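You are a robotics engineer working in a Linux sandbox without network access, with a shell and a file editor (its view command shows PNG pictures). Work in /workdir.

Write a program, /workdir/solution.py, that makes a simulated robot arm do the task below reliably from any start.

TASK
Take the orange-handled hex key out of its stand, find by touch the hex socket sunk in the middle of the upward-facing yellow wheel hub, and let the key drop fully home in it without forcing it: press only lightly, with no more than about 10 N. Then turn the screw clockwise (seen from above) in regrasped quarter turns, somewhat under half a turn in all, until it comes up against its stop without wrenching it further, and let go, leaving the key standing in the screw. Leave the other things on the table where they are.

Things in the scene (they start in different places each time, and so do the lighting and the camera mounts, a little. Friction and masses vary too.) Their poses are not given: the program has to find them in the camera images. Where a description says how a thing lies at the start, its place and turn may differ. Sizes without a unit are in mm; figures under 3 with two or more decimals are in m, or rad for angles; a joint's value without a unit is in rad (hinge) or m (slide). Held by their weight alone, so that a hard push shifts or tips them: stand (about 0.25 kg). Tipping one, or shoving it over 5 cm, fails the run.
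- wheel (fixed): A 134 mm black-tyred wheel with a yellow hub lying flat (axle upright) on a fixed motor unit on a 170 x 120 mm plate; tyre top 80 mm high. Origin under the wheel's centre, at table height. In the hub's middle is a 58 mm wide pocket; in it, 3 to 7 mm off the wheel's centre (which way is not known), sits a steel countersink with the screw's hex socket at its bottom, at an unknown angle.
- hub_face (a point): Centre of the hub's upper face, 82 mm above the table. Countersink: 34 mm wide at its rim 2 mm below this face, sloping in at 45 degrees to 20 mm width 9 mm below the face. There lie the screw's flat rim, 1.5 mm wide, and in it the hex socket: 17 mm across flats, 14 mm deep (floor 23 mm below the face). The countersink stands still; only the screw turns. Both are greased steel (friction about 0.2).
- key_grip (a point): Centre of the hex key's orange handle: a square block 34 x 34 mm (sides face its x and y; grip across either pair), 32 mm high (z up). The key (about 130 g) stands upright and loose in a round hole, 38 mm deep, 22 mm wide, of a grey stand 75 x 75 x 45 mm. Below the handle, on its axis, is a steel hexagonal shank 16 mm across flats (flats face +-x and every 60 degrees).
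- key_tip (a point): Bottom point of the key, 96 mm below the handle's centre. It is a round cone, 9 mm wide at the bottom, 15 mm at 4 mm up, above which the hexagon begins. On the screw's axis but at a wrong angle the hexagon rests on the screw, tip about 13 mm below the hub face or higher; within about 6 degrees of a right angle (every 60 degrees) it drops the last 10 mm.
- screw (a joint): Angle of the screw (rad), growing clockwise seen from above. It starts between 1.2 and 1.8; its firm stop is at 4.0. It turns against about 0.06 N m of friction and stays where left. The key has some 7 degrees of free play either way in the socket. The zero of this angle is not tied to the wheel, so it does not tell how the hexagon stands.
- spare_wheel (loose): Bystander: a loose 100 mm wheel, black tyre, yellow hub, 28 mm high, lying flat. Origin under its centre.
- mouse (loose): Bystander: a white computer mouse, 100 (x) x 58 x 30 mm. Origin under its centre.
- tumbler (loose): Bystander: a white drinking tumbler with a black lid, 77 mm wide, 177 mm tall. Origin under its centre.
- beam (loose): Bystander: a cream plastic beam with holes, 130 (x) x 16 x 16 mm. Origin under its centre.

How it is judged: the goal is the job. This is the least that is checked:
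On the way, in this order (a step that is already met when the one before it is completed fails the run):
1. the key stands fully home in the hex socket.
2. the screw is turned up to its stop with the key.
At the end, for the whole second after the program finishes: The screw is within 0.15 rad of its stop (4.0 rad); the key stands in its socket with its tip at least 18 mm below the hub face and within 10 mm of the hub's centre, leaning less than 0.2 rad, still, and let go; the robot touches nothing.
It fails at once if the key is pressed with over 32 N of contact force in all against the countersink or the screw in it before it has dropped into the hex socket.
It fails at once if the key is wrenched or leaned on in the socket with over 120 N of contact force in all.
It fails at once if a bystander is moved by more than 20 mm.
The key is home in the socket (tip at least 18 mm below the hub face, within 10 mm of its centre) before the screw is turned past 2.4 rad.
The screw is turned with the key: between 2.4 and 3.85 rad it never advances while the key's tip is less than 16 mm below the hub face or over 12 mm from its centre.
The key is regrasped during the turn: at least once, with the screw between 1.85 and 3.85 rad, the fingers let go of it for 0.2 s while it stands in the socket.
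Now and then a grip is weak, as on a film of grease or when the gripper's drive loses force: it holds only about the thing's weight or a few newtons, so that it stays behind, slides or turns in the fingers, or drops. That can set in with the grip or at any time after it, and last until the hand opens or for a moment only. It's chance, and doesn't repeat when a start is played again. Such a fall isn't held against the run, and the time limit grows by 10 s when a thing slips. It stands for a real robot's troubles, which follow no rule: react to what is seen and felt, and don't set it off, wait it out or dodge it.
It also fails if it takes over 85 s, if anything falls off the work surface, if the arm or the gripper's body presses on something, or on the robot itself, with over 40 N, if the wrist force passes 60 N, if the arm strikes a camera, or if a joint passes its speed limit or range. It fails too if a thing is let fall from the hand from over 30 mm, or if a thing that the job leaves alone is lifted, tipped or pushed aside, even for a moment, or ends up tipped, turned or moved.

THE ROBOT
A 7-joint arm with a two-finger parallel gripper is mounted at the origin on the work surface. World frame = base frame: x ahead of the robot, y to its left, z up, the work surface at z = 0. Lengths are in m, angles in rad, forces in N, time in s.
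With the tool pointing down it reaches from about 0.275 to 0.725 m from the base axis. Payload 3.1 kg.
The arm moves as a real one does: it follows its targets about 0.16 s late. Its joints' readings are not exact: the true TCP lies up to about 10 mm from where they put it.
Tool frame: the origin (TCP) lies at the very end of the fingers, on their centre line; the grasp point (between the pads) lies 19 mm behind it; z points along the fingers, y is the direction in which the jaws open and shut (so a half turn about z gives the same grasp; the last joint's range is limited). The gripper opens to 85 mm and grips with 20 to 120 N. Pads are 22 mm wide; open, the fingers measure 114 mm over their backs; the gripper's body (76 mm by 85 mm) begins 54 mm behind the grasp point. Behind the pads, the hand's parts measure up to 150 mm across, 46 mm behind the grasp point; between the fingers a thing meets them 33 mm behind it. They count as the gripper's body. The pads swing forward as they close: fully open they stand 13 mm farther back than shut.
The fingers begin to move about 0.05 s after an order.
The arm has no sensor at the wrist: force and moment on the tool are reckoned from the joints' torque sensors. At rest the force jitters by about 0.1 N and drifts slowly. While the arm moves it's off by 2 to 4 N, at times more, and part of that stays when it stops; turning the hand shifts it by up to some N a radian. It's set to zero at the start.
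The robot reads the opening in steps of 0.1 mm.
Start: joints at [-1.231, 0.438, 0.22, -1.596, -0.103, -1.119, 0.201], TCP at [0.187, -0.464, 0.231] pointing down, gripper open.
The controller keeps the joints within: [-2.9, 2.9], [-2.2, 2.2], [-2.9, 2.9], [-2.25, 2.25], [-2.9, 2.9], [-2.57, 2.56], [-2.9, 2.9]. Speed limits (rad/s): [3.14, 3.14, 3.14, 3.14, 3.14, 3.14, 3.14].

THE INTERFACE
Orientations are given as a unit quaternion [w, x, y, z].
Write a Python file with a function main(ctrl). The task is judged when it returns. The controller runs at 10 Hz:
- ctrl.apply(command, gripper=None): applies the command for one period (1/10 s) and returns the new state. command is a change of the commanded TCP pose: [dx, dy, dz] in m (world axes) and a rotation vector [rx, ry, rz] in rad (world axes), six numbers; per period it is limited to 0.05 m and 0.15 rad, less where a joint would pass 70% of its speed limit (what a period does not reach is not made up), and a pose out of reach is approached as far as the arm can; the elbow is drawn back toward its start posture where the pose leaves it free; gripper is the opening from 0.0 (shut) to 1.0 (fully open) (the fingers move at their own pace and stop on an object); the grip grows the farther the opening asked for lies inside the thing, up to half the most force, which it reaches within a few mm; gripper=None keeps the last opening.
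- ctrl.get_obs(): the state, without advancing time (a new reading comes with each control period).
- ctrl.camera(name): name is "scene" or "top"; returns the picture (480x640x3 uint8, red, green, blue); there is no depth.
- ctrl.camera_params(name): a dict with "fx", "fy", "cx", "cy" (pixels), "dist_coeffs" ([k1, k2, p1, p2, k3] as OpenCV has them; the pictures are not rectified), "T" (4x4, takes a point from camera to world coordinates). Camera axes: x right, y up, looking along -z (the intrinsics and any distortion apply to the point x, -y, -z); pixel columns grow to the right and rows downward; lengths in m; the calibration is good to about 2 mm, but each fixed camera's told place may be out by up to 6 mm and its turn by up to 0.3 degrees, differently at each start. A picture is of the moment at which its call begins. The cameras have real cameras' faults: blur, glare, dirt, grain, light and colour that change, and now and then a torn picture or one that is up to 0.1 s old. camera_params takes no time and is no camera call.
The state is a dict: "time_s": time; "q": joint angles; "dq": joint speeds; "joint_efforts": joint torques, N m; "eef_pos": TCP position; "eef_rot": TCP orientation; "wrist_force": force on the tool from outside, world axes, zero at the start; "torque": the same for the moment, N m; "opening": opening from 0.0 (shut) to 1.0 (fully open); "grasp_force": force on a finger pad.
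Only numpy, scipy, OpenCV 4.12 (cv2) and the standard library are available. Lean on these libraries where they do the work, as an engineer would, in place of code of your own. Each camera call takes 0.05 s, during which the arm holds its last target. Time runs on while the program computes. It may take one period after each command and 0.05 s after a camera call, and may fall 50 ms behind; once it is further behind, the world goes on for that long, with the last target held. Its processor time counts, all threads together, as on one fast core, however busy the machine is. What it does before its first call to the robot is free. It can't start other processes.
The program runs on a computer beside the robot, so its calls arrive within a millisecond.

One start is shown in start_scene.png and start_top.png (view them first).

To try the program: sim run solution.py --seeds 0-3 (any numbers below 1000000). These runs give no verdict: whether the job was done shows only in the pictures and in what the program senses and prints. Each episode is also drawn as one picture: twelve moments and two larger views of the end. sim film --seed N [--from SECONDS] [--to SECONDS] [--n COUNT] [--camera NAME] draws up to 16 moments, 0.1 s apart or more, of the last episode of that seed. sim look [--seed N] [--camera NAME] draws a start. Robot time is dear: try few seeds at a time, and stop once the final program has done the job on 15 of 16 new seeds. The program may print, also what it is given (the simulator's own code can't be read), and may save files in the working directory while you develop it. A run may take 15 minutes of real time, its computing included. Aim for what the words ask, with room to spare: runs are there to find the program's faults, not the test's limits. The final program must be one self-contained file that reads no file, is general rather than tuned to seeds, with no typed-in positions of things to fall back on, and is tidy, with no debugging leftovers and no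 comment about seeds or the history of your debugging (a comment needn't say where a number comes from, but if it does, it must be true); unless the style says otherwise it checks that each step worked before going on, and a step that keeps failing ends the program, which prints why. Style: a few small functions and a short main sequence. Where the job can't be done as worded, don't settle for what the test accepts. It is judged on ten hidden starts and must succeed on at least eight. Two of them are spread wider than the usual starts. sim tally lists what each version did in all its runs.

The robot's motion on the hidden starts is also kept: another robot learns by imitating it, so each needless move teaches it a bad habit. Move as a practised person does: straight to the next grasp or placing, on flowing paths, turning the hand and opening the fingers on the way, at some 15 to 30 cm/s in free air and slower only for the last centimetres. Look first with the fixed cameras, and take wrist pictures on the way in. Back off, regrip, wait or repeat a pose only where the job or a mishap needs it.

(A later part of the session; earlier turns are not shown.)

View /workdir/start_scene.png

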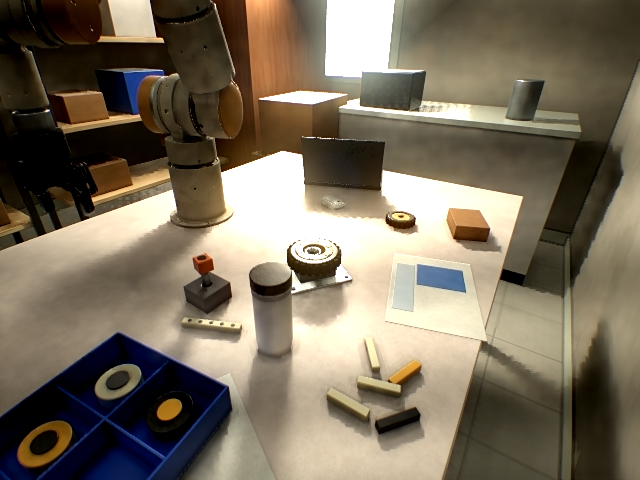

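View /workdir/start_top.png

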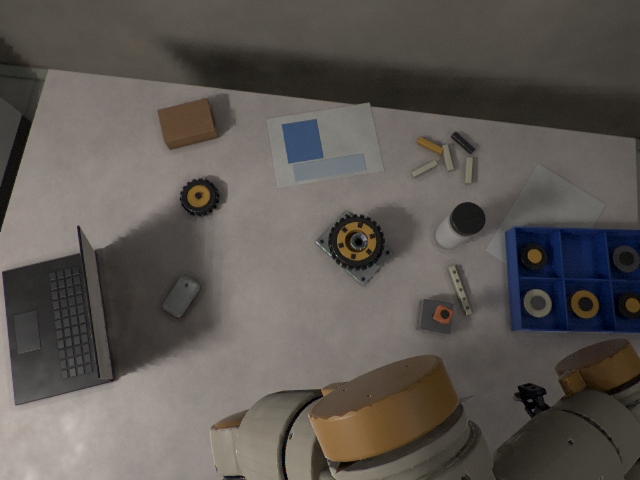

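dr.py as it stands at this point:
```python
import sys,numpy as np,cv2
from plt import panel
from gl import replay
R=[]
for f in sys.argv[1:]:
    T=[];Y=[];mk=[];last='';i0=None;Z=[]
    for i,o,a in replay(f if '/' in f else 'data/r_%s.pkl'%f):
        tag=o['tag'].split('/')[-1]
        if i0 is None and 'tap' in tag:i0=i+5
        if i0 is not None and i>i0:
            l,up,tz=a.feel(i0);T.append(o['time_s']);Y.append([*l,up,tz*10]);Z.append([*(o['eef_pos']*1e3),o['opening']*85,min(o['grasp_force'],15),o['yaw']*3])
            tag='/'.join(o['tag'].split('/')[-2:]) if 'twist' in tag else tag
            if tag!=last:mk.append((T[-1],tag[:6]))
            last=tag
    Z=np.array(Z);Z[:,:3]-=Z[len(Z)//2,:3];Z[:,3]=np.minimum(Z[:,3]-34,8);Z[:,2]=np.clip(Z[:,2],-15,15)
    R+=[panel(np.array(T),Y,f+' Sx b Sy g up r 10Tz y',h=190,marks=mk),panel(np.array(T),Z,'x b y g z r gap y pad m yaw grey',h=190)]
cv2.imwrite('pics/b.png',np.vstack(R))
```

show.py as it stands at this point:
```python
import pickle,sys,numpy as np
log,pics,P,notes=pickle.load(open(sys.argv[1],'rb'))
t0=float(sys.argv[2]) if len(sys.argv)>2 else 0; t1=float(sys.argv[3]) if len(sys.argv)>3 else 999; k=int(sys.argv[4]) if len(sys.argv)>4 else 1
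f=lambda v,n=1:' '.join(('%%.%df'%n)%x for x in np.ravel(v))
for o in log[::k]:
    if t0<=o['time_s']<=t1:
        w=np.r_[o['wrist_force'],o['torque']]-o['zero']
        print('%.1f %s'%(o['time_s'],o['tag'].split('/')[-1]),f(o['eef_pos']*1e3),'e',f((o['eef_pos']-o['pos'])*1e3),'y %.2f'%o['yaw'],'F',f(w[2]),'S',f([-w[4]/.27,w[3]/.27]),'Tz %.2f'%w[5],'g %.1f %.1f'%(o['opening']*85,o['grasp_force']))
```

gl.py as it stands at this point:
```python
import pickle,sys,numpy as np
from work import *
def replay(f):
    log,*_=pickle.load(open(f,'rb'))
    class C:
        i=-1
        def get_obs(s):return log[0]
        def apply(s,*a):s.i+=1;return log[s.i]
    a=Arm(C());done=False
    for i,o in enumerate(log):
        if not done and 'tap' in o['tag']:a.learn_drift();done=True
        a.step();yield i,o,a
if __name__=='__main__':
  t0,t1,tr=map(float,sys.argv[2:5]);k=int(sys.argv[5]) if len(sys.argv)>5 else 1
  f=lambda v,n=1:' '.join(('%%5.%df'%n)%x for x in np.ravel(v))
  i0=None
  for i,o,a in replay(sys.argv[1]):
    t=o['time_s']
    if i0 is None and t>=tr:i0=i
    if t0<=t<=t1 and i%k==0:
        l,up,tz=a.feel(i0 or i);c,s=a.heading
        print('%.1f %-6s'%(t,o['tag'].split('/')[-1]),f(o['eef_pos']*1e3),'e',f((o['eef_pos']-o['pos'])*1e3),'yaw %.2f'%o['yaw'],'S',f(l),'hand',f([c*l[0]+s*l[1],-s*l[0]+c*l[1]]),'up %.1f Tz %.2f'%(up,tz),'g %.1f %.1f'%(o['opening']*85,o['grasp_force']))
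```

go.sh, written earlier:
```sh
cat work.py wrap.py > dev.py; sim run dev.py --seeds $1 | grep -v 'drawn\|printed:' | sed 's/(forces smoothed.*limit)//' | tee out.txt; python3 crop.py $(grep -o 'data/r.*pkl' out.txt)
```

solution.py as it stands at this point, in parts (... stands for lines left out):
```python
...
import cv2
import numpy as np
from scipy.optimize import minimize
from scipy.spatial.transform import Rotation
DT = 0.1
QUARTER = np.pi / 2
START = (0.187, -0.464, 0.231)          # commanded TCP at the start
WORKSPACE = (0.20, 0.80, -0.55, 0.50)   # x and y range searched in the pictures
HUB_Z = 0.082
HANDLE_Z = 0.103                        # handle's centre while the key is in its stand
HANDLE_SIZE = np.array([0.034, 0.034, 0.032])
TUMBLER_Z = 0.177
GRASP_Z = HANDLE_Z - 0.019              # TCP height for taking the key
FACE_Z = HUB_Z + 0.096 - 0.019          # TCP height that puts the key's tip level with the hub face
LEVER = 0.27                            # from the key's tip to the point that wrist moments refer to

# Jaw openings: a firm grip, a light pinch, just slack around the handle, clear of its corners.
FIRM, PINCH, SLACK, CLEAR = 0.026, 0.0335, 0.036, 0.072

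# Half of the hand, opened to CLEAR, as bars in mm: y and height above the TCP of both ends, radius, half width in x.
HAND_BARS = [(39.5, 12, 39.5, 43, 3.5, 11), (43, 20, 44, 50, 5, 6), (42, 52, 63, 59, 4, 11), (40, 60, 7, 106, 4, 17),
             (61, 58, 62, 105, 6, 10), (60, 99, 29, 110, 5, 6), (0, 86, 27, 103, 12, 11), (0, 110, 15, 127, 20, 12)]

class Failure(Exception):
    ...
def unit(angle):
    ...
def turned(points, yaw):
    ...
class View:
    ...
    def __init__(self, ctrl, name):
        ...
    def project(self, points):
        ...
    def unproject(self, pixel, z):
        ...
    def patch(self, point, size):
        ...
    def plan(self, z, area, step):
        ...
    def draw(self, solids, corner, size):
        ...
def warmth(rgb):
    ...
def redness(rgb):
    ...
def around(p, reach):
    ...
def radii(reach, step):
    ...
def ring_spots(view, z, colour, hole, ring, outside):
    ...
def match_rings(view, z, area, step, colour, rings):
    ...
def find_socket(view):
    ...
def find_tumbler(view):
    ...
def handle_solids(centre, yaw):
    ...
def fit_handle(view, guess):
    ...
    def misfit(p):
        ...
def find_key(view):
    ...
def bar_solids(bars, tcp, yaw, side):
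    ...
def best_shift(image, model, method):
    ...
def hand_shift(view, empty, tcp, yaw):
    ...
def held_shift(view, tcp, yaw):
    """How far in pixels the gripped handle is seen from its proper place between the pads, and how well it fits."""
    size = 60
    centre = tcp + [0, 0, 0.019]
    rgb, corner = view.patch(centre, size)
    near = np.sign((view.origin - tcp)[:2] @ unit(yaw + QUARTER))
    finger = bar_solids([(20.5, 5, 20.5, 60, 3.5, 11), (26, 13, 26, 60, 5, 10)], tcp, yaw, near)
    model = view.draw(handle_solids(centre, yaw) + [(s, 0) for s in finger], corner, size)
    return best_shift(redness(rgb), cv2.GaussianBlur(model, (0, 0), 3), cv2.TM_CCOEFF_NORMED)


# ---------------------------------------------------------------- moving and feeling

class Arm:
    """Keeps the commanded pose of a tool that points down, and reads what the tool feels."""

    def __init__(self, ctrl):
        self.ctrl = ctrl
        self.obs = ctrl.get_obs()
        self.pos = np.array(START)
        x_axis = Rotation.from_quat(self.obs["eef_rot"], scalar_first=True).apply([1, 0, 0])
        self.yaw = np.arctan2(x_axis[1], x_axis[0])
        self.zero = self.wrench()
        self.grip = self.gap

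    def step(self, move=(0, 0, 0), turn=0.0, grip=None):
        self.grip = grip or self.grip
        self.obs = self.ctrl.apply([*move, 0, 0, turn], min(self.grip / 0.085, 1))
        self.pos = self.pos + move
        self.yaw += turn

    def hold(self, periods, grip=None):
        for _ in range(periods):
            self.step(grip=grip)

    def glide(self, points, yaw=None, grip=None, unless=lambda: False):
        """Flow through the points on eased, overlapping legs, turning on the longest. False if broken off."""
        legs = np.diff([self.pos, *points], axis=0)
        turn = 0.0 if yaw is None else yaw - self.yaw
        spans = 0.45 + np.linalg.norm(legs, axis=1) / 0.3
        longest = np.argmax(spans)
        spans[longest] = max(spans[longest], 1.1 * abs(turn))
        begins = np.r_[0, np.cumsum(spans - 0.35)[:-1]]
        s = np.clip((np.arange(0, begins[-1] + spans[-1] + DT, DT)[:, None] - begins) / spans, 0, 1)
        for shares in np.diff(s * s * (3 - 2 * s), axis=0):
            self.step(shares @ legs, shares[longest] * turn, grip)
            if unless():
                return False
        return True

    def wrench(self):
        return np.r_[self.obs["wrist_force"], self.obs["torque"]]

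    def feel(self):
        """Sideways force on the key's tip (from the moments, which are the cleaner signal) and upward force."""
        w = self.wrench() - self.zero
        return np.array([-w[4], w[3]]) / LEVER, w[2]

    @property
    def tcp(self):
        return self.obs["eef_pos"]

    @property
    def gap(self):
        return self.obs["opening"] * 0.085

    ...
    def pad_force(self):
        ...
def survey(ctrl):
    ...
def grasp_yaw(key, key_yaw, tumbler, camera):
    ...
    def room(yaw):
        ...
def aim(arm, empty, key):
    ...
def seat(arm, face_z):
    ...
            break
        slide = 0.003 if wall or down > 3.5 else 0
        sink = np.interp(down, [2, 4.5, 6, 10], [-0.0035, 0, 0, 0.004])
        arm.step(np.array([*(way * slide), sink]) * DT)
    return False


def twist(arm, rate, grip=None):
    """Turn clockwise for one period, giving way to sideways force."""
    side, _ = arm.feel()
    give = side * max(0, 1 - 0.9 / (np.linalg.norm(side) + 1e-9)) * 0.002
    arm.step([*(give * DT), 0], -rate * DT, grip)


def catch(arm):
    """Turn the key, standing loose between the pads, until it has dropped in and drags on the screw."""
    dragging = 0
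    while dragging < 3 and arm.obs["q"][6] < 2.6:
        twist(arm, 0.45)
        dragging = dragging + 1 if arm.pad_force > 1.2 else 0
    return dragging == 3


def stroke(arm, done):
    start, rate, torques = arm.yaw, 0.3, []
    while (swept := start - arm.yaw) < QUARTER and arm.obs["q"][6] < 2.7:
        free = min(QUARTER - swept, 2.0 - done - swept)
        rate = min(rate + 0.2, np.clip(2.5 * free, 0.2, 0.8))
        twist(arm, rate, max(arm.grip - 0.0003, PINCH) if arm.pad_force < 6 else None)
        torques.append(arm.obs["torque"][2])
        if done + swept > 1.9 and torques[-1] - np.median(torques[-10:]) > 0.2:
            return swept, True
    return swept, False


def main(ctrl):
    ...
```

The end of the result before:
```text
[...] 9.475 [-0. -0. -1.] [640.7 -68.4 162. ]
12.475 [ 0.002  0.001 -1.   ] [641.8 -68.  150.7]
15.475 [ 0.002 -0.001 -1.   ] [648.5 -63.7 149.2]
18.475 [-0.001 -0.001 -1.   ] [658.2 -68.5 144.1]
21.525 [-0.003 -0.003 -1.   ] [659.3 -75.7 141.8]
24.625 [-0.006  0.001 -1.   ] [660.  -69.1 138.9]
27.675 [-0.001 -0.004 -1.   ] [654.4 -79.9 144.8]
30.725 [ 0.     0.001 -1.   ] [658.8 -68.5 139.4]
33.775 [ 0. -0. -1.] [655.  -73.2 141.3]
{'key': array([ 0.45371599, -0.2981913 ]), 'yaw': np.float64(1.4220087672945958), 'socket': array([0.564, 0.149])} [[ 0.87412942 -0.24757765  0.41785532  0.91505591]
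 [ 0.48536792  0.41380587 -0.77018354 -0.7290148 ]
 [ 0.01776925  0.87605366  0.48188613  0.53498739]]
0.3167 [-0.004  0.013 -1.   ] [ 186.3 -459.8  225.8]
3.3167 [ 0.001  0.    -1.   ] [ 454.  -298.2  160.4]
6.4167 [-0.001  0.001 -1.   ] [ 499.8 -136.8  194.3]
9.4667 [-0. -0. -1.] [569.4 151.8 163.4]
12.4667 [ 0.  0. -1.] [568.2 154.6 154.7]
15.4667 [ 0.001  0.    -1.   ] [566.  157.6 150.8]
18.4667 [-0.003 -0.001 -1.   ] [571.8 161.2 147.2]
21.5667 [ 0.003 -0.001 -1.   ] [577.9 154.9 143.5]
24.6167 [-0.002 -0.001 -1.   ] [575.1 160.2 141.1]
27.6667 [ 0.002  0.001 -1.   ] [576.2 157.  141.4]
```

```bash
cd /workdir && python3 - <<'E'
s=open('work.py').read()
def rep(a,b):
    global s
    assert a in s,a
    s=s.replace(a,b)
def block(a,b,new):
    global s
    i=s.index(a);j=s.index(b,i);s=s[:i]+new+s[j:]
block("def engage(","def twist(",'''def engage(arm, free, face_z):
    """Turn the lightly pressed key to and fro, giving way sideways, until its hexagon sinks into the socket.

    The key may sit off the hand's axis along the pads; the arc the hand is led on shows by how much.
    Returns the place of the screw's axis.
    """
    start, heights = arm.yaw, [min(arm.tcp[2], face_z - 0.0105)] * 12
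    rate, way, arc, swept = 0.0, 1, 0.0, 0.25
    for n in range(280):
        side, up, _ = arm.feel(free)
        way = 1 if arm.yaw > start else -1 if start - arm.yaw > 2.3 or arm.obs["q"][6] > 2.3 else way
        rate += np.clip(0.35 * way * (n > 3) - rate, -0.1, 0.1)
        slide = GIVE * np.clip(side, -4, 4) + rate * arc / swept * arm.jaws
        sink = np.interp(up, [2, 4.5, 6, 7.5, 11], [0.007 if n > 12 else 0.003, 0.003, 0.0008, 0, -0.003])
        before = arm.tcp
        arm.step(np.r_[slide, -sink] * DT, -rate * DT, ease(arm))
        if n > 6:
            arc += np.sign(rate) * (arm.tcp - before)[:2] @ arm.jaws
            swept += abs(rate) * DT
        heights.append(arm.tcp[2])
        if arm.gap < 0.030:
            raise Failure("the key fell from the fingers")
        if heights[-1] < min(heights[0] - 0.0052, heights[-12] - 0.0035):
            print("engaged t %.1f swept %.2f offset %.1f" % (arm.obs["time_s"], start - arm.yaw, arc / swept * 1e3)) #D
            return arm.tcp[:2] + arc / swept * arm.heading
    raise Failure("the key does not enter the socket")


''')
rep("0.0016 * side * DT","GIVE * side * DT")
rep('''# Jaw openings''','''GIVE = 0.0016                           # m/s of sideways give for each newton felt

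# Jaw openings''')
rep('''    @property
    def gap(self):''','''    @property
    def jaws(self):
        return unit(self.yaw + QUARTER)

    @property
    def gap(self):''')
rep("arm.feel(free)[0] @ unit(arm.yaw + QUARTER) / 4","arm.feel(free)[0] @ arm.jaws / 4")
block("def catch(","def stroke(",'''def catch(arm, free):
    """Turn the slack jaws until the key, standing loose and home between them, drags on the screw."""
    for _ in range(20):
        pinching = arm.pad_force > 6
        twist(arm, 0.45 * (arm.obs["q"][6] < 2.75), free, max(arm.grip, arm.gap + 0.0003 * pinching))
        if min(arm.pad_forces[-3:]) > 0.6 and arm.pad_force < 6:
            return True
    return False


''')
rep("max(arm.grip, arm.gap + 0.0003 * pinching))","arm.gap + 0.0003 if arm.pad_force > 6 else None)")
rep("        pinching = arm.pad_force > 6\n","")
rep('''        jaws = unit(arm.yaw + QUARTER)
        centre = start[:2] + jaws * ((arm.pos - start)[:2] @ jaws)
        arm.glide([[*centre, GRASP_Z + HUB_Z - TIP_Z - 0.021]]''','''        centre = start[:2] + arm.jaws * ((arm.pos - start)[:2] @ arm.jaws)
        arm.glide([[*centre, start[2]]]''')
rep('''        engage(arm, seat(arm, face_z, slip))
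        arm.hold(2, SLACK)
''','''        axis = engage(arm, seat(arm, face_z, slip), face_z + slip)
        arm.hold(1, SLACK)
        arm.glide([[*axis, face_z - 0.023]])
''')
open('work.py','w').write(s)
E
sh go.sh 8-11; python3 dr.py $(grep -o 'data/r.*pkl' out.txt)
```

View /workdir/pics/b.png

View /workdir/pics/a.png

```text
seed 8: ran (31.3 s, 0.1 s of it while the program computed)
  peaks : {'wrist_N': 11.37, 'joint_speed': 0.38}
    aim [0.  3.5] 0.83 0.87 [-0.1  9.7] along y 6.5
    spot along y 3.4 yaw off sight 0.19
    grip 34.7 60 push -0.41
    held (array([-0.25,  1.  ]), 0.8173370957374573) (array([0., 3.]), 0.9154422283172607) slip 5.8 lean -5.0
    tap t 11.2 depth 8.6 side [-1.   0.2] up 6.2 at [630.8 160.6]
    wall None
    tap t 12.8 depth 9.2 side [-4.7  1. ] up 5.3 at [632.5 164. ]
    wall None
    tap t 14.8 depth 12.4 side [-3.9  0.3] up 10.2 at [629.6 164.2]
    engaged t 18.6 swept 1.11 offset -2.0
    caught True 0.59 t 20.5
    stroke 1.65 False gap 39.4 3.3N moved [1.8 4.6 0. ]
    caught True 0.36 t 25.8
    resist 3.0 0.11
    stroke 1.11 True gap 39.4 7.3N moved [5.4 5.2 0. ]
    the screw is at its stop
    data/r_2784861.pkl
seed 9: ran (27.41 s, 0.11 s of it while the program computed)
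  peaks : {'wrist_N': 12.28, 'joint_speed': 0.38}
    aim [-2.75 -0.75] 0.44 0.90 [-1.8 -0.3] along y 0.7
    spot along y 0.3 yaw off sight -0.32
    grip 34.3 60 push -0.30
    held (array([-3.25, -2.5 ]), 0.923166811466217) (array([-3.25, -1.25]), 0.9651484489440918) slip 3.5 lean -3.6
    tap t 10.4 depth 7.5 side [-2.5  2.5] up 6.9 at [614.7 102.3]
    wall None
    tap t 12.6 depth 11.5 side [-1.   1.4] up 5.3 at [611.5 105.5]
    engaged t 15.2 swept 0.73 offset 1.4
    caught True 0.36 t 16.6
    stroke 1.65 False gap 39.1 2.0N moved [2.1 0.9 0. ]
    caught True 0.27 t 21.7
    resist 2.5 0.30
    stroke 1.17 True gap 39.1 4.6N moved [ 1.4 -0.6  0. ]
    the screw is at its stop
    data/r_2568992.pkl
seed 10: ran (30.26 s, 0.11 s of it while the program computed)
  peaks : {'wrist_N': 8.75, 'joint_speed': 0.39}
    aim [-1.25  0.  ] 0.58 0.91 [5.  5.6] along y 5.1
    spot along y 4.4 yaw off sight -0.48
    grip 33.3 60 push -0.07
    the key slipped; taking it again
    grip 33.2 60 push 0.02
    held (array([-2. , -1.5]), 0.9229583144187927) (array([-0.25, -0.75]), 0.9342394471168518) slip 2.2 lean 0.2
    tap t 12.5 depth 10.1 side [-0.8 -3.3] up 4.7 at [659.8 139.5]
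    wall None
    tap t 14.8 depth 12.0 side [-2.   0.6] up 8.7 at [659.7 137.2]
    engaged t 19.1 swept 1.32 offset 1.2
    caught True 0.32 t 20.5
    stroke 1.65 False gap 39.1 3.0N moved [-0.8  3.   0. ]
    caught True 0.32 t 25.7
    resist 2.9 0.30
    stroke 0.86 True gap 39.7 5.4N moved [0.8 0.2 0. ]
    the screw is at its stop
    data/r_2833400.pkl
seed 11: ran (24.92 s, 0.12 s of it while the program computed)
  peaks : {'wrist_N': 12.46, 'joint_speed': 0.37}
    aim [-4.5   1.25] 0.82 0.89 [12.2  3.7] along y 0.4
    spot along y 2.3 yaw off sight -0.47
    grip 33.8 60 push -0.72
    held (array([-4.5 , -0.25]), 0.9559694528579712) (array([-4.25,  1.  ]), 0.957222044467926) slip 3.8 lean -3.7
    tap t 10.9 depth 12.3 side [-1.3 -0.9] up 7.6 at [486.8 147.5]
    engaged t 14.5 swept 1.08 offset -0.4
    caught True 0.41 t 16.0
    stroke 1.65 False gap 39.2 4.3N moved [-1.6  3.8  0. ]
    caught True 0.36 t 21.3
    resist 2.9 0.19
    stroke 0.58 True gap 39.5 7.5N moved [0.7 2.7 0. ]
    the screw is at its stop
    data/r_2534949.pkl
4 run
```

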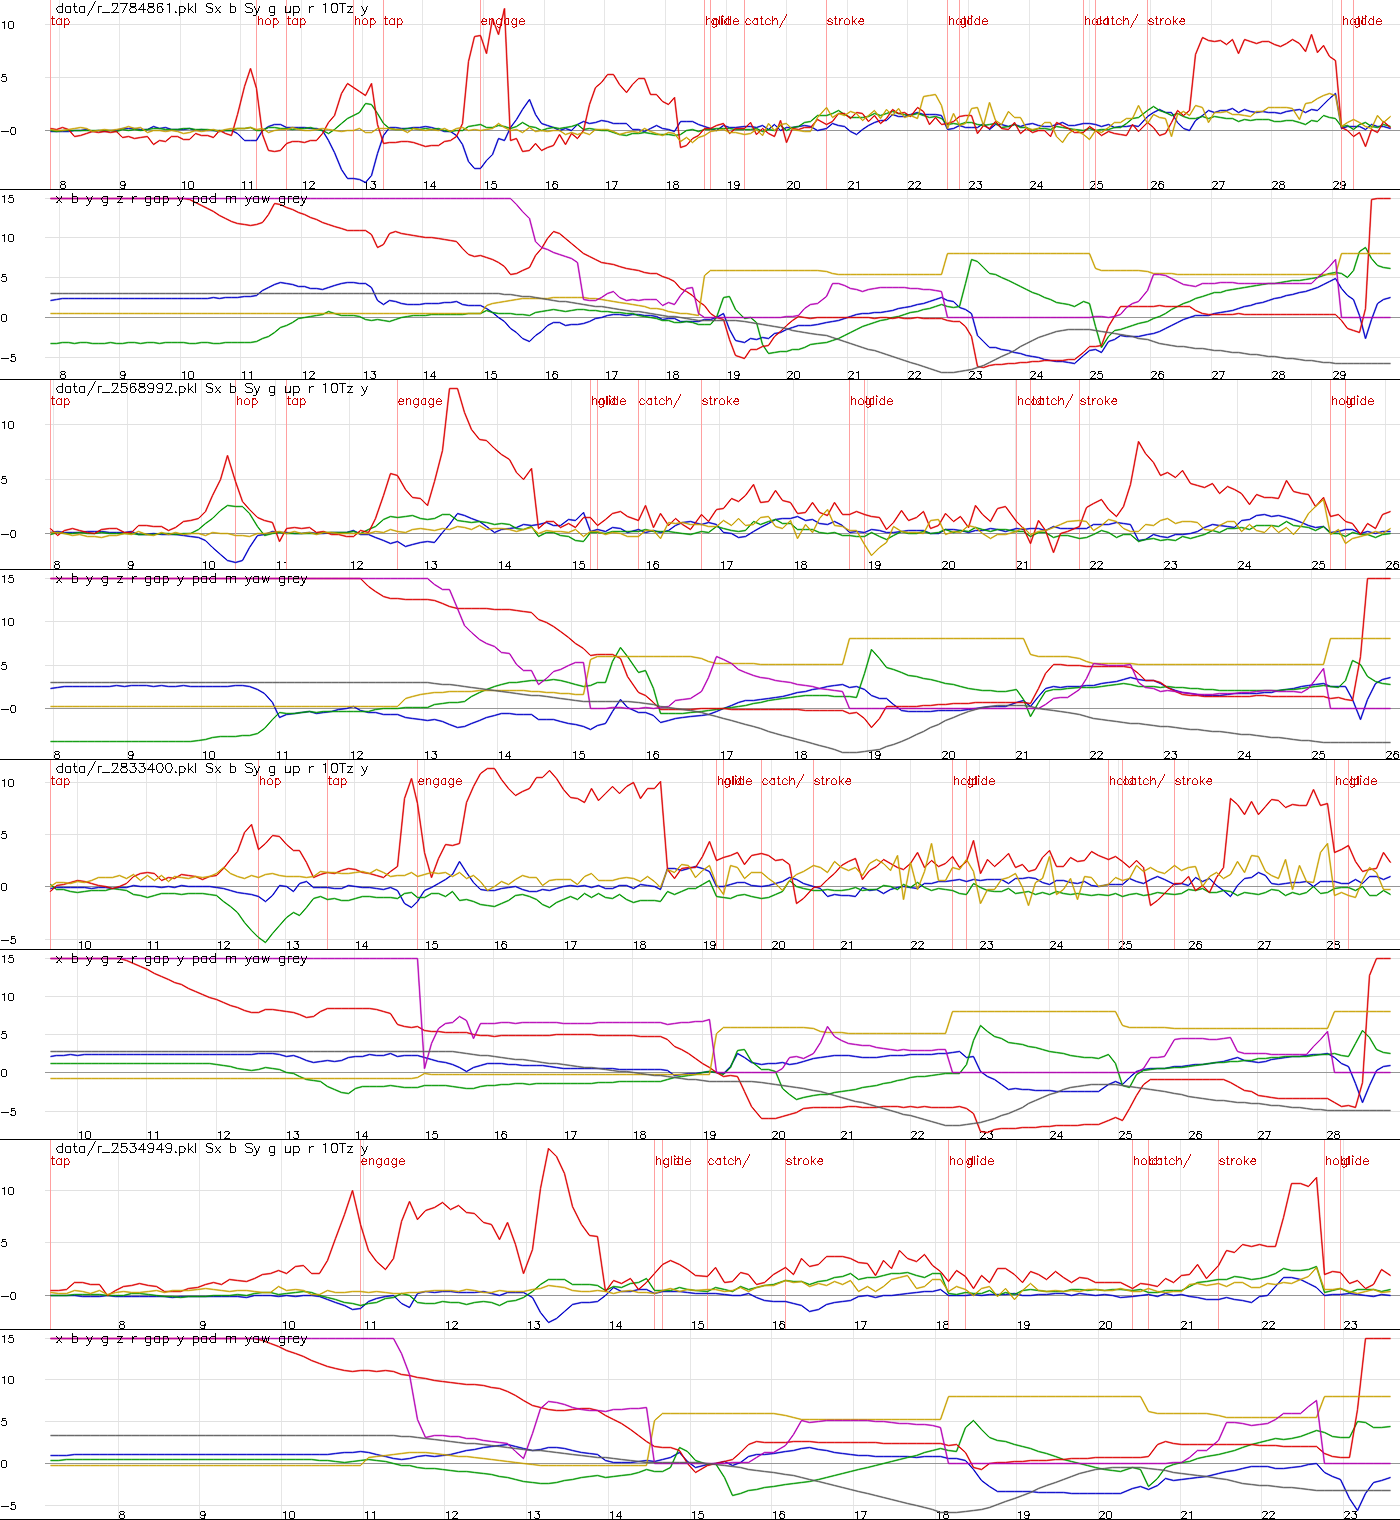

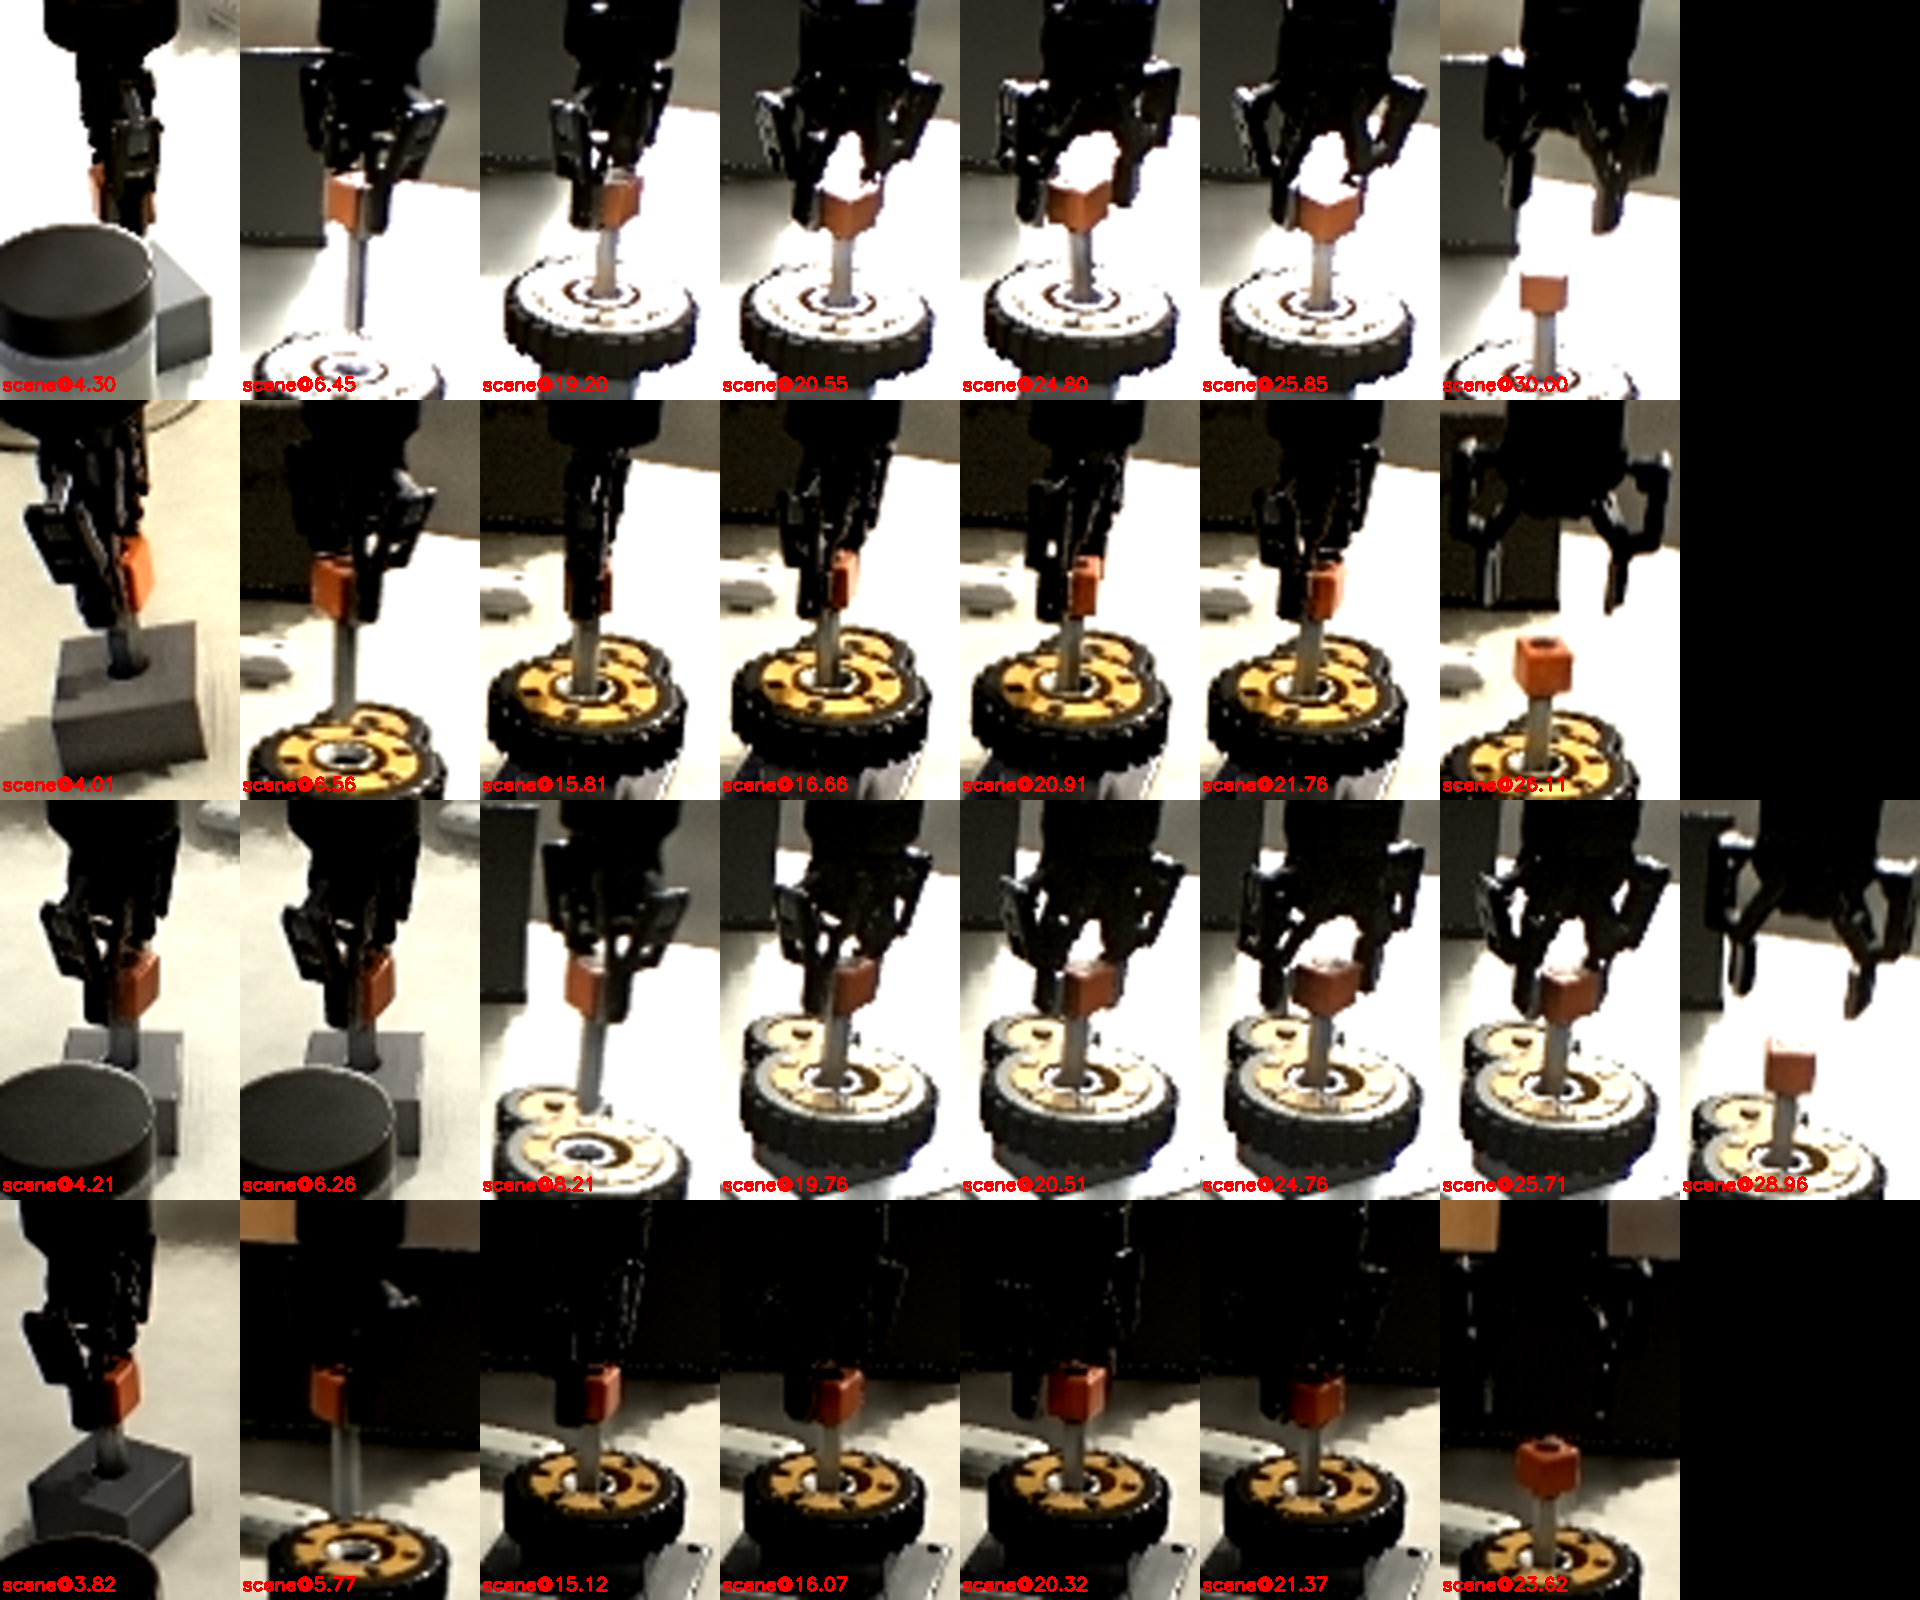

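```bash
cd /workdir && python3 show.py data/r_2833400.pkl 3.3 7.2 1; python3 gl.py data/r_2784861.pkl 14.4 19 14 1 | cut -c1-150
```

```text
3.4 glide 538.2 -113.7 116.2 e 0.2 -0.6 19.7 y 0.09 F -0.1 S -0.2 0.8 Tz 0.30 g 72.0 0.0
3.5 glide 537.7 -112.5 102.7 e -0.9 -0.1 14.1 y 0.09 F -0.8 S -0.3 1.2 Tz 0.42 g 72.0 0.0
3.6 glide 538.1 -111.7 93.0 e -0.7 0.6 6.0 y 0.09 F -1.8 S 0.1 1.3 Tz 0.30 g 72.0 0.0
3.7 hold 538.1 -111.6 88.5 e -0.7 0.7 1.5 y 0.09 F 0.2 S -0.7 0.9 Tz 0.49 g 66.2 0.0
3.8 hold 537.7 -112.4 87.4 e -1.1 -0.0 0.4 y 0.09 F 1.3 S -0.9 0.5 Tz 0.50 g 51.8 0.0
3.9 close_on_key 537.1 -112.7 87.1 e -1.7 -0.3 0.1 y 0.09 F 0.6 S -0.9 0.5 Tz 0.47 g 40.3 0.0
4.0 close_on_key 538.0 -112.3 87.3 e -0.7 0.0 0.3 y 0.09 F 0.3 S -0.7 0.2 Tz 0.50 g 35.3 0.4
4.1 close_on_key 538.7 -112.6 87.6 e -0.1 -0.2 0.6 y 0.09 F 0.1 S -0.5 0.9 Tz 0.43 g 33.3 59.3
4.2 close_on_key 538.7 -112.5 87.6 e -0.0 -0.2 0.6 y 0.09 F 2.1 S -0.8 0.3 Tz 0.45 g 33.3 59.9
4.3 glide 538.9 -111.8 87.4 e 0.2 0.6 -4.1 y 0.09 F -0.0 S -0.4 0.2 Tz 0.29 g 33.6 17.7
4.4 glide 539.8 -111.3 88.0 e 1.0 1.1 -3.0 y 0.09 F -1.1 S -0.3 0.4 Tz 0.40 g 33.7 11.8
4.5 glide 539.3 -111.4 88.7 e 0.5 1.0 -1.1 y 0.09 F -1.1 S -0.3 1.1 Tz 0.48 g 33.7 11.4
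4.6 glide 539.1 -111.5 89.1 e 0.4 0.9 0.8 y 0.09 F -1.4 S -0.1 1.6 Tz 0.42 g 33.7 11.2
4.7 glide 538.9 -111.8 89.4 e 0.1 0.5 2.2 y 0.09 F -2.7 S 0.3 1.7 Tz 0.34 g 33.1 62.4
4.8 glide 538.8 -112.2 89.8 e 0.0 0.1 2.8 y 0.09 F -2.2 S 0.6 1.5 Tz 0.20 g 33.1 62.4
4.9 hold 538.2 -112.2 88.8 e -0.5 0.1 1.8 y 0.09 F -1.1 S 0.4 1.7 Tz 0.27 g 39.0 0.0
5.0 hold 538.7 -112.1 88.1 e -0.1 0.3 1.1 y 0.09 F -0.6 S 0.2 1.3 Tz 0.28 g 53.7 0.0
5.1 hold 538.7 -112.0 87.7 e -0.0 0.3 0.7 y 0.09 F -0.6 S 0.3 1.2 Tz 0.23 g 68.1 0.0
5.2 glide 538.8 -112.0 87.5 e 0.1 0.4 0.5 y 0.09 F -0.6 S 0.3 1.2 Tz 0.22 g 71.9 0.0
5.3 glide 538.8 -112.0 87.4 e 0.1 0.4 0.4 y 0.09 F -0.6 S 0.3 1.3 Tz 0.25 g 72.0 0.0
5.4 glide 538.9 -112.0 87.4 e 0.1 0.4 0.4 y 0.09 F -0.5 S 0.2 1.2 Tz 0.24 g 72.0 0.0
5.5 glide 538.9 -111.9 87.3 e 0.1 0.4 0.3 y 0.09 F -0.4 S 0.1 1.1 Tz 0.23 g 72.0 0.0
5.6 glide 538.9 -111.9 87.3 e 0.2 0.4 0.3 y 0.09 F -0.3 S 0.2 1.1 Tz 0.22 g 72.0 0.0
5.7 hold 538.9 -111.9 87.3 e 0.2 0.4 0.3 y 0.09 F -0.3 S 0.2 1.0 Tz 0.21 g 66.2 0.0
5.8 hold 538.9 -111.9 87.3 e 0.2 0.4 0.3 y 0.09 F -0.3 S 0.2 1.1 Tz 0.19 g 51.8 0.0
5.9 close_on_key 539.0 -111.9 87.3 e 0.2 0.4 0.3 y 0.09 F -0.5 S 0.2 1.1 Tz 0.20 g 40.3 0.0
6.0 close_on_key 539.0 -111.9 87.3 e 0.2 0.4 0.3 y 0.09 F -0.7 S 0.2 1.2 Tz 0.23 g 35.3 0.0
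6.1 close_on_key 539.2 -112.0 87.5 e 0.5 0.4 0.5 y 0.09 F -1.4 S 0.5 1.1 Tz 0.26 g 33.2 59.5
6.2 close_on_key 539.2 -112.0 87.4 e 0.4 0.3 0.4 y 0.09 F 1.0 S 0.3 1.3 Tz 0.23 g 33.2 60.0
6.4 glide 539.2 -111.9 87.4 e 0.5 0.4 -4.1 y 0.09 F -0.4 S 0.2 0.6 Tz 0.20 g 33.2 59.7
6.5 glide 539.2 -111.2 87.8 e 0.5 1.1 -15.7 y 0.09 F -1.8 S 0.3 0.9 Tz 0.28 g 33.2 59.7
6.6 glide 536.3 -111.7 94.4 e -2.4 0.6 -25.8 y 0.09 F -2.8 S -0.5 1.1 Tz 0.51 g 33.2 59.7
6.7 glide 537.6 -112.0 110.7 e -1.1 0.4 -28.9 y 0.09 F -2.5 S 0.1 1.4 Tz 0.43 g 33.2 59.7
6.8 glide 539.1 -110.0 129.1 e -0.1 1.5 -29.8 y 0.09 F -1.7 S -0.1 1.3 Tz 0.40 g 33.2 59.7
6.9 glide 539.6 -109.3 148.1 e -3.0 -5.1 -27.7 y 0.12 F -2.5 S 0.2 1.5 Tz 0.34 g 33.2 59.7
7.0 glide 541.9 -105.7 166.0 e -7.1 -14.9 -21.8 y 0.16 F -2.2 S 0.3 1.7 Tz 0.28 g 33.2 59.7
7.1 glide 546.4 -98.7 180.2 e -11.6 -26.4 -12.2 y 0.23 F -1.8 S -0.2 1.0 Tz 0.41 g 33.2 59.7
7.2 glide 553.8 -82.0 188.4 e -14.8 -32.2 -4.1 y 0.30 F -1.3 S -0.5 0.8 Tz 0.38 g 33.2 59.7
14.4 tap    630.0 164.2 152.2 e   0.7   0.4   2.8 yaw 0.99 S  -0.5  -0.2 hand  -0.4   0.3 up 0.6 Tz -0.00 g 34.5 62.9
14.6 tap    630.1 164.1 152.1 e   0.8   0.4   3.1 yaw 0.99 S  -0.8  -0.2 hand  -0.6   0.6 up 0.9 Tz 0.02 g 34.5 62.7
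14.7 tap    629.8 164.1 151.1 e   0.5   0.4   2.5 yaw 0.99 S  -1.7  -0.2 hand  -1.1   1.3 up 2.1 Tz 0.03 g 34.5 62.2
14.8 tap    629.6 164.2 150.4 e   0.3   0.5   2.2 yaw 0.99 S  -3.3   0.2 hand  -1.7   2.9 up 8.0 Tz 0.01 g 34.5 61.9
14.8 tap    629.6 164.2 150.2 e   0.3   0.5   0.1 yaw 0.99 S  -3.9   0.3 hand  -1.9   3.5 up 10.2 Tz 0.01 g 34.5 61.9
14.9 engage 629.6 164.2 150.2 e   0.9   0.5  -0.2 yaw 0.99 S  -3.9   0.4 hand  -1.8   3.5 up 10.3 Tz 0.00 g 34.5 61.9
15.1 engage 629.3 164.6 150.0 e   1.2   0.8  -0.6 yaw 0.99 S  -3.2   0.1 hand  -1.7   2.8 up 8.7 Tz 0.01 g 35.5 30.4
15.2 engage 628.8 164.4 149.8 e   1.3   0.6  -0.9 yaw 0.99 S  -2.6   0.1 hand  -1.3   2.3 up 11.9 Tz 0.02 g 35.7 25.3
15.2 engage 628.1 164.3 149.4 e   1.0   0.4  -1.6 yaw 0.99 S  -1.1   0.3 hand  -0.4   1.1 up 10.4 Tz 0.07 g 35.9 22.0
15.3 engage 627.6 164.3 148.9 e   0.7   0.4  -2.4 yaw 0.98 S  -1.3   0.2 hand  -0.5   1.2 up 12.9 Tz 0.03 g 36.0 19.7
15.4 engage 626.7 164.3 147.9 e  -0.0   0.3  -3.7 yaw 0.96 S  -0.1   0.1 hand   0.0   0.1 up 0.5 Tz 0.01 g 36.1 15.5
15.6 engage 626.2 164.2 148.0 e  -0.5   0.2  -3.3 yaw 0.93 S   0.7   0.2 hand   0.6  -0.5 up 0.6 Tz 0.01 g 36.2 14.1
15.7 engage 625.5 164.1 148.4 e  -1.4   0.1  -2.6 yaw 0.90 S   1.6   0.6 hand   1.4  -1.0 up -0.6 Tz -0.01 g 36.3 13.3
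15.8 engage 625.0 164.0 148.8 e  -2.0  -0.1  -1.9 yaw 0.86 S   2.5   0.2 hand   1.7  -1.9 up -0.5 Tz 0.03 g 36.3 12.4
15.8 engage 625.8 164.3 150.2 e  -1.6   0.1  -0.2 yaw 0.83 S   1.2   0.2 hand   0.9  -0.8 up 0.2 Tz -0.00 g 36.4 9.5
15.9 engage 626.4 164.5 151.2 e  -1.2   0.3   1.1 yaw 0.79 S   0.3  -0.1 hand   0.1  -0.3 up -0.5 Tz 0.00 g 36.4 8.8
16.1 engage 627.1 164.7 152.4 e  -0.5   0.4   2.6 yaw 0.76 S   0.1  -0.0 hand   0.1  -0.1 up -0.2 Tz -0.00 g 36.4 8.5
16.1 engage 627.5 164.7 153.3 e  -0.1   0.5   3.7 yaw 0.72 S  -0.0   0.1 hand   0.0   0.1 up 0.0 Tz 0.00 g 36.5 8.2
16.2 engage 627.4 164.7 153.0 e  -0.2   0.5   4.2 yaw 0.69 S  -0.3  -0.0 hand  -0.2   0.2 up 1.0 Tz 0.01 g 36.5 7.9
16.4 engage 627.1 164.5 152.4 e  -0.5   0.3   4.3 yaw 0.65 S  -0.1   0.1 hand  -0.0   0.2 up 0.1 Tz -0.04 g 36.5 7.7
16.4 engage 627.2 164.6 151.8 e  -0.4   0.4   4.3 yaw 0.62 S  -0.3   0.2 hand  -0.1   0.4 up 1.2 Tz -0.01 g 36.5 7.4
16.6 engage 627.2 164.8 151.1 e  -0.3   0.6   4.4 yaw 0.58 S   0.2   0.4 hand   0.4   0.2 up 0.7 Tz -0.03 g 36.5 6.9
16.6 engage 627.3 164.7 150.5 e  -0.3   0.4   4.5 yaw 0.55 S   0.5  -0.1 hand   0.3  -0.3 up 1.4 Tz -0.02 g 36.5 2.3
16.8 engage 627.7 164.6 150.2 e  -0.0   0.4   4.9 yaw 0.51 S   0.3   0.1 hand   0.3  -0.1 up 3.9 Tz -0.03 g 36.4 2.1
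16.9 engage 628.0 164.6 149.9 e   0.3   0.3   4.9 yaw 0.48 S   0.4  -0.1 hand   0.3  -0.3 up 5.5 Tz 0.01 g 36.3 2.1
16.9 engage 628.1 164.5 149.4 e   0.3   0.3   4.7 yaw 0.44 S   0.6  -0.2 hand   0.4  -0.5 up 5.9 Tz 0.01 g 36.2 2.6
17.1 engage 628.3 164.5 149.2 e   0.4   0.4   4.6 yaw 0.41 S   0.5  -0.2 hand   0.4  -0.4 up 6.7 Tz 0.01 g 36.1 3.1
17.1 engage 628.5 164.4 149.1 e   0.4   0.4   4.5 yaw 0.37 S   0.3  -0.4 hand   0.2  -0.5 up 6.7 Tz -0.01 g 36.0 3.2
17.2 engage 628.5 164.3 148.9 e   0.4   0.4   4.3 yaw 0.34 S   0.3  -0.5 hand   0.1  -0.6 up 5.7 Tz -0.03 g 35.9 2.6
17.4 engage 628.4 164.2 148.7 e   0.3   0.5   4.2 yaw 0.30 S   0.3  -0.6 hand   0.1  -0.7 up 5.0 Tz -0.02 g 35.7 2.1
17.4 engage 628.5 164.2 148.6 e   0.3   0.6   4.3 yaw 0.27 S  -0.2  -0.4 hand  -0.4  -0.3 up 5.7 Tz -0.01 g 35.6 2.2
17.6 engage 628.5 164.0 148.4 e   0.3   0.5   4.3 yaw 0.23 S  -0.3  -0.5 hand  -0.4  -0.4 up 6.3 Tz -0.01 g 35.5 2.2
17.6 engage 628.4 163.9 148.2 e   0.3   0.5   4.2 yaw 0.20 S  -0.4  -0.3 hand  -0.5  -0.2 up 6.3 Tz 0.02 g 35.4 2.2
17.8 engage 628.3 163.7 148.1 e   0.2   0.4   4.1 yaw 0.16 S  -0.2  -0.5 hand  -0.3  -0.4 up 4.8 Tz -0.00 g 35.2 2.3
17.9 engage 628.2 163.6 148.0 e   0.1   0.4   4.3 yaw 0.13 S   0.2  -0.5 hand   0.1  -0.5 up 4.8 Tz -0.02 g 35.1 2.3
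17.9 engage 627.9 163.4 147.7 e  -0.2   0.4   4.2 yaw 0.09 S  -0.1  -0.5 hand  -0.2  -0.5 up 4.2 Tz -0.04 g 35.0 1.6
18.1 engage 627.9 163.4 147.4 e  -0.2   0.5   4.2 yaw 0.06 S  -0.3  -0.5 hand  -0.3  -0.5 up 3.9 Tz -0.02 g 34.8 1.8
18.1 engage 627.9 163.2 147.1 e  -0.1   0.5   4.4 yaw 0.02 S  -0.4  -0.6 hand  -0.5  -0.6 up 4.5 Tz -0.02 g 34.7 1.6
18.2 engage 627.6 163.2 146.2 e  -0.4   0.6   3.8 yaw -0.01 S   0.5  -0.5 hand   0.5  -0.6 up -0.1 Tz -0.09 g 34.6 2.8
18.4 engage 627.6 163.2 145.8 e  -0.5   0.8   4.1 yaw -0.05 S   0.5  -0.2 hand   0.5  -0.2 up 0.0 Tz -0.07 g 34.5 3.6
18.4 engage 627.6 163.1 145.3 e  -0.5   0.8   4.3 yaw -0.08 S   0.5  -0.0 hand   0.5  -0.0 up 0.7 Tz -0.11 g 34.4 3.8
18.6 engage 627.6 162.9 144.6 e  -0.6   0.6   4.3 yaw -0.12 S   0.2  -0.2 hand   0.2  -0.2 up 1.0 Tz -0.06 g 34.3 0.5
18.6 hold   627.8 162.8 144.1 e  -0.4   0.6   3.7 yaw -0.12 S   0.0  -0.1 hand   0.0  -0.1 up 1.6 Tz -0.04 g 39.3 0.0
18.8 glide  627.9 162.8 143.1 e  -0.0   0.5   2.8 yaw -0.12 S  -0.1  -0.1 hand  -0.1  -0.1 up 1.6 Tz -0.01 g 40.0 0.0
18.9 glide  628.1 163.7 142.5 e   0.9   1.2   2.5 yaw -0.12 S  -0.3   0.1 hand  -0.3   0.0 up 1.9 Tz 0.01 g 40.0 0.0
18.9 glide  628.7 166.2 142.2 e   2.3   3.4   2.4 yaw -0.12 S   0.1   0.0 hand   0.1   0.0 up 2.1 Tz 0.01 g 40.0 0.0
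```

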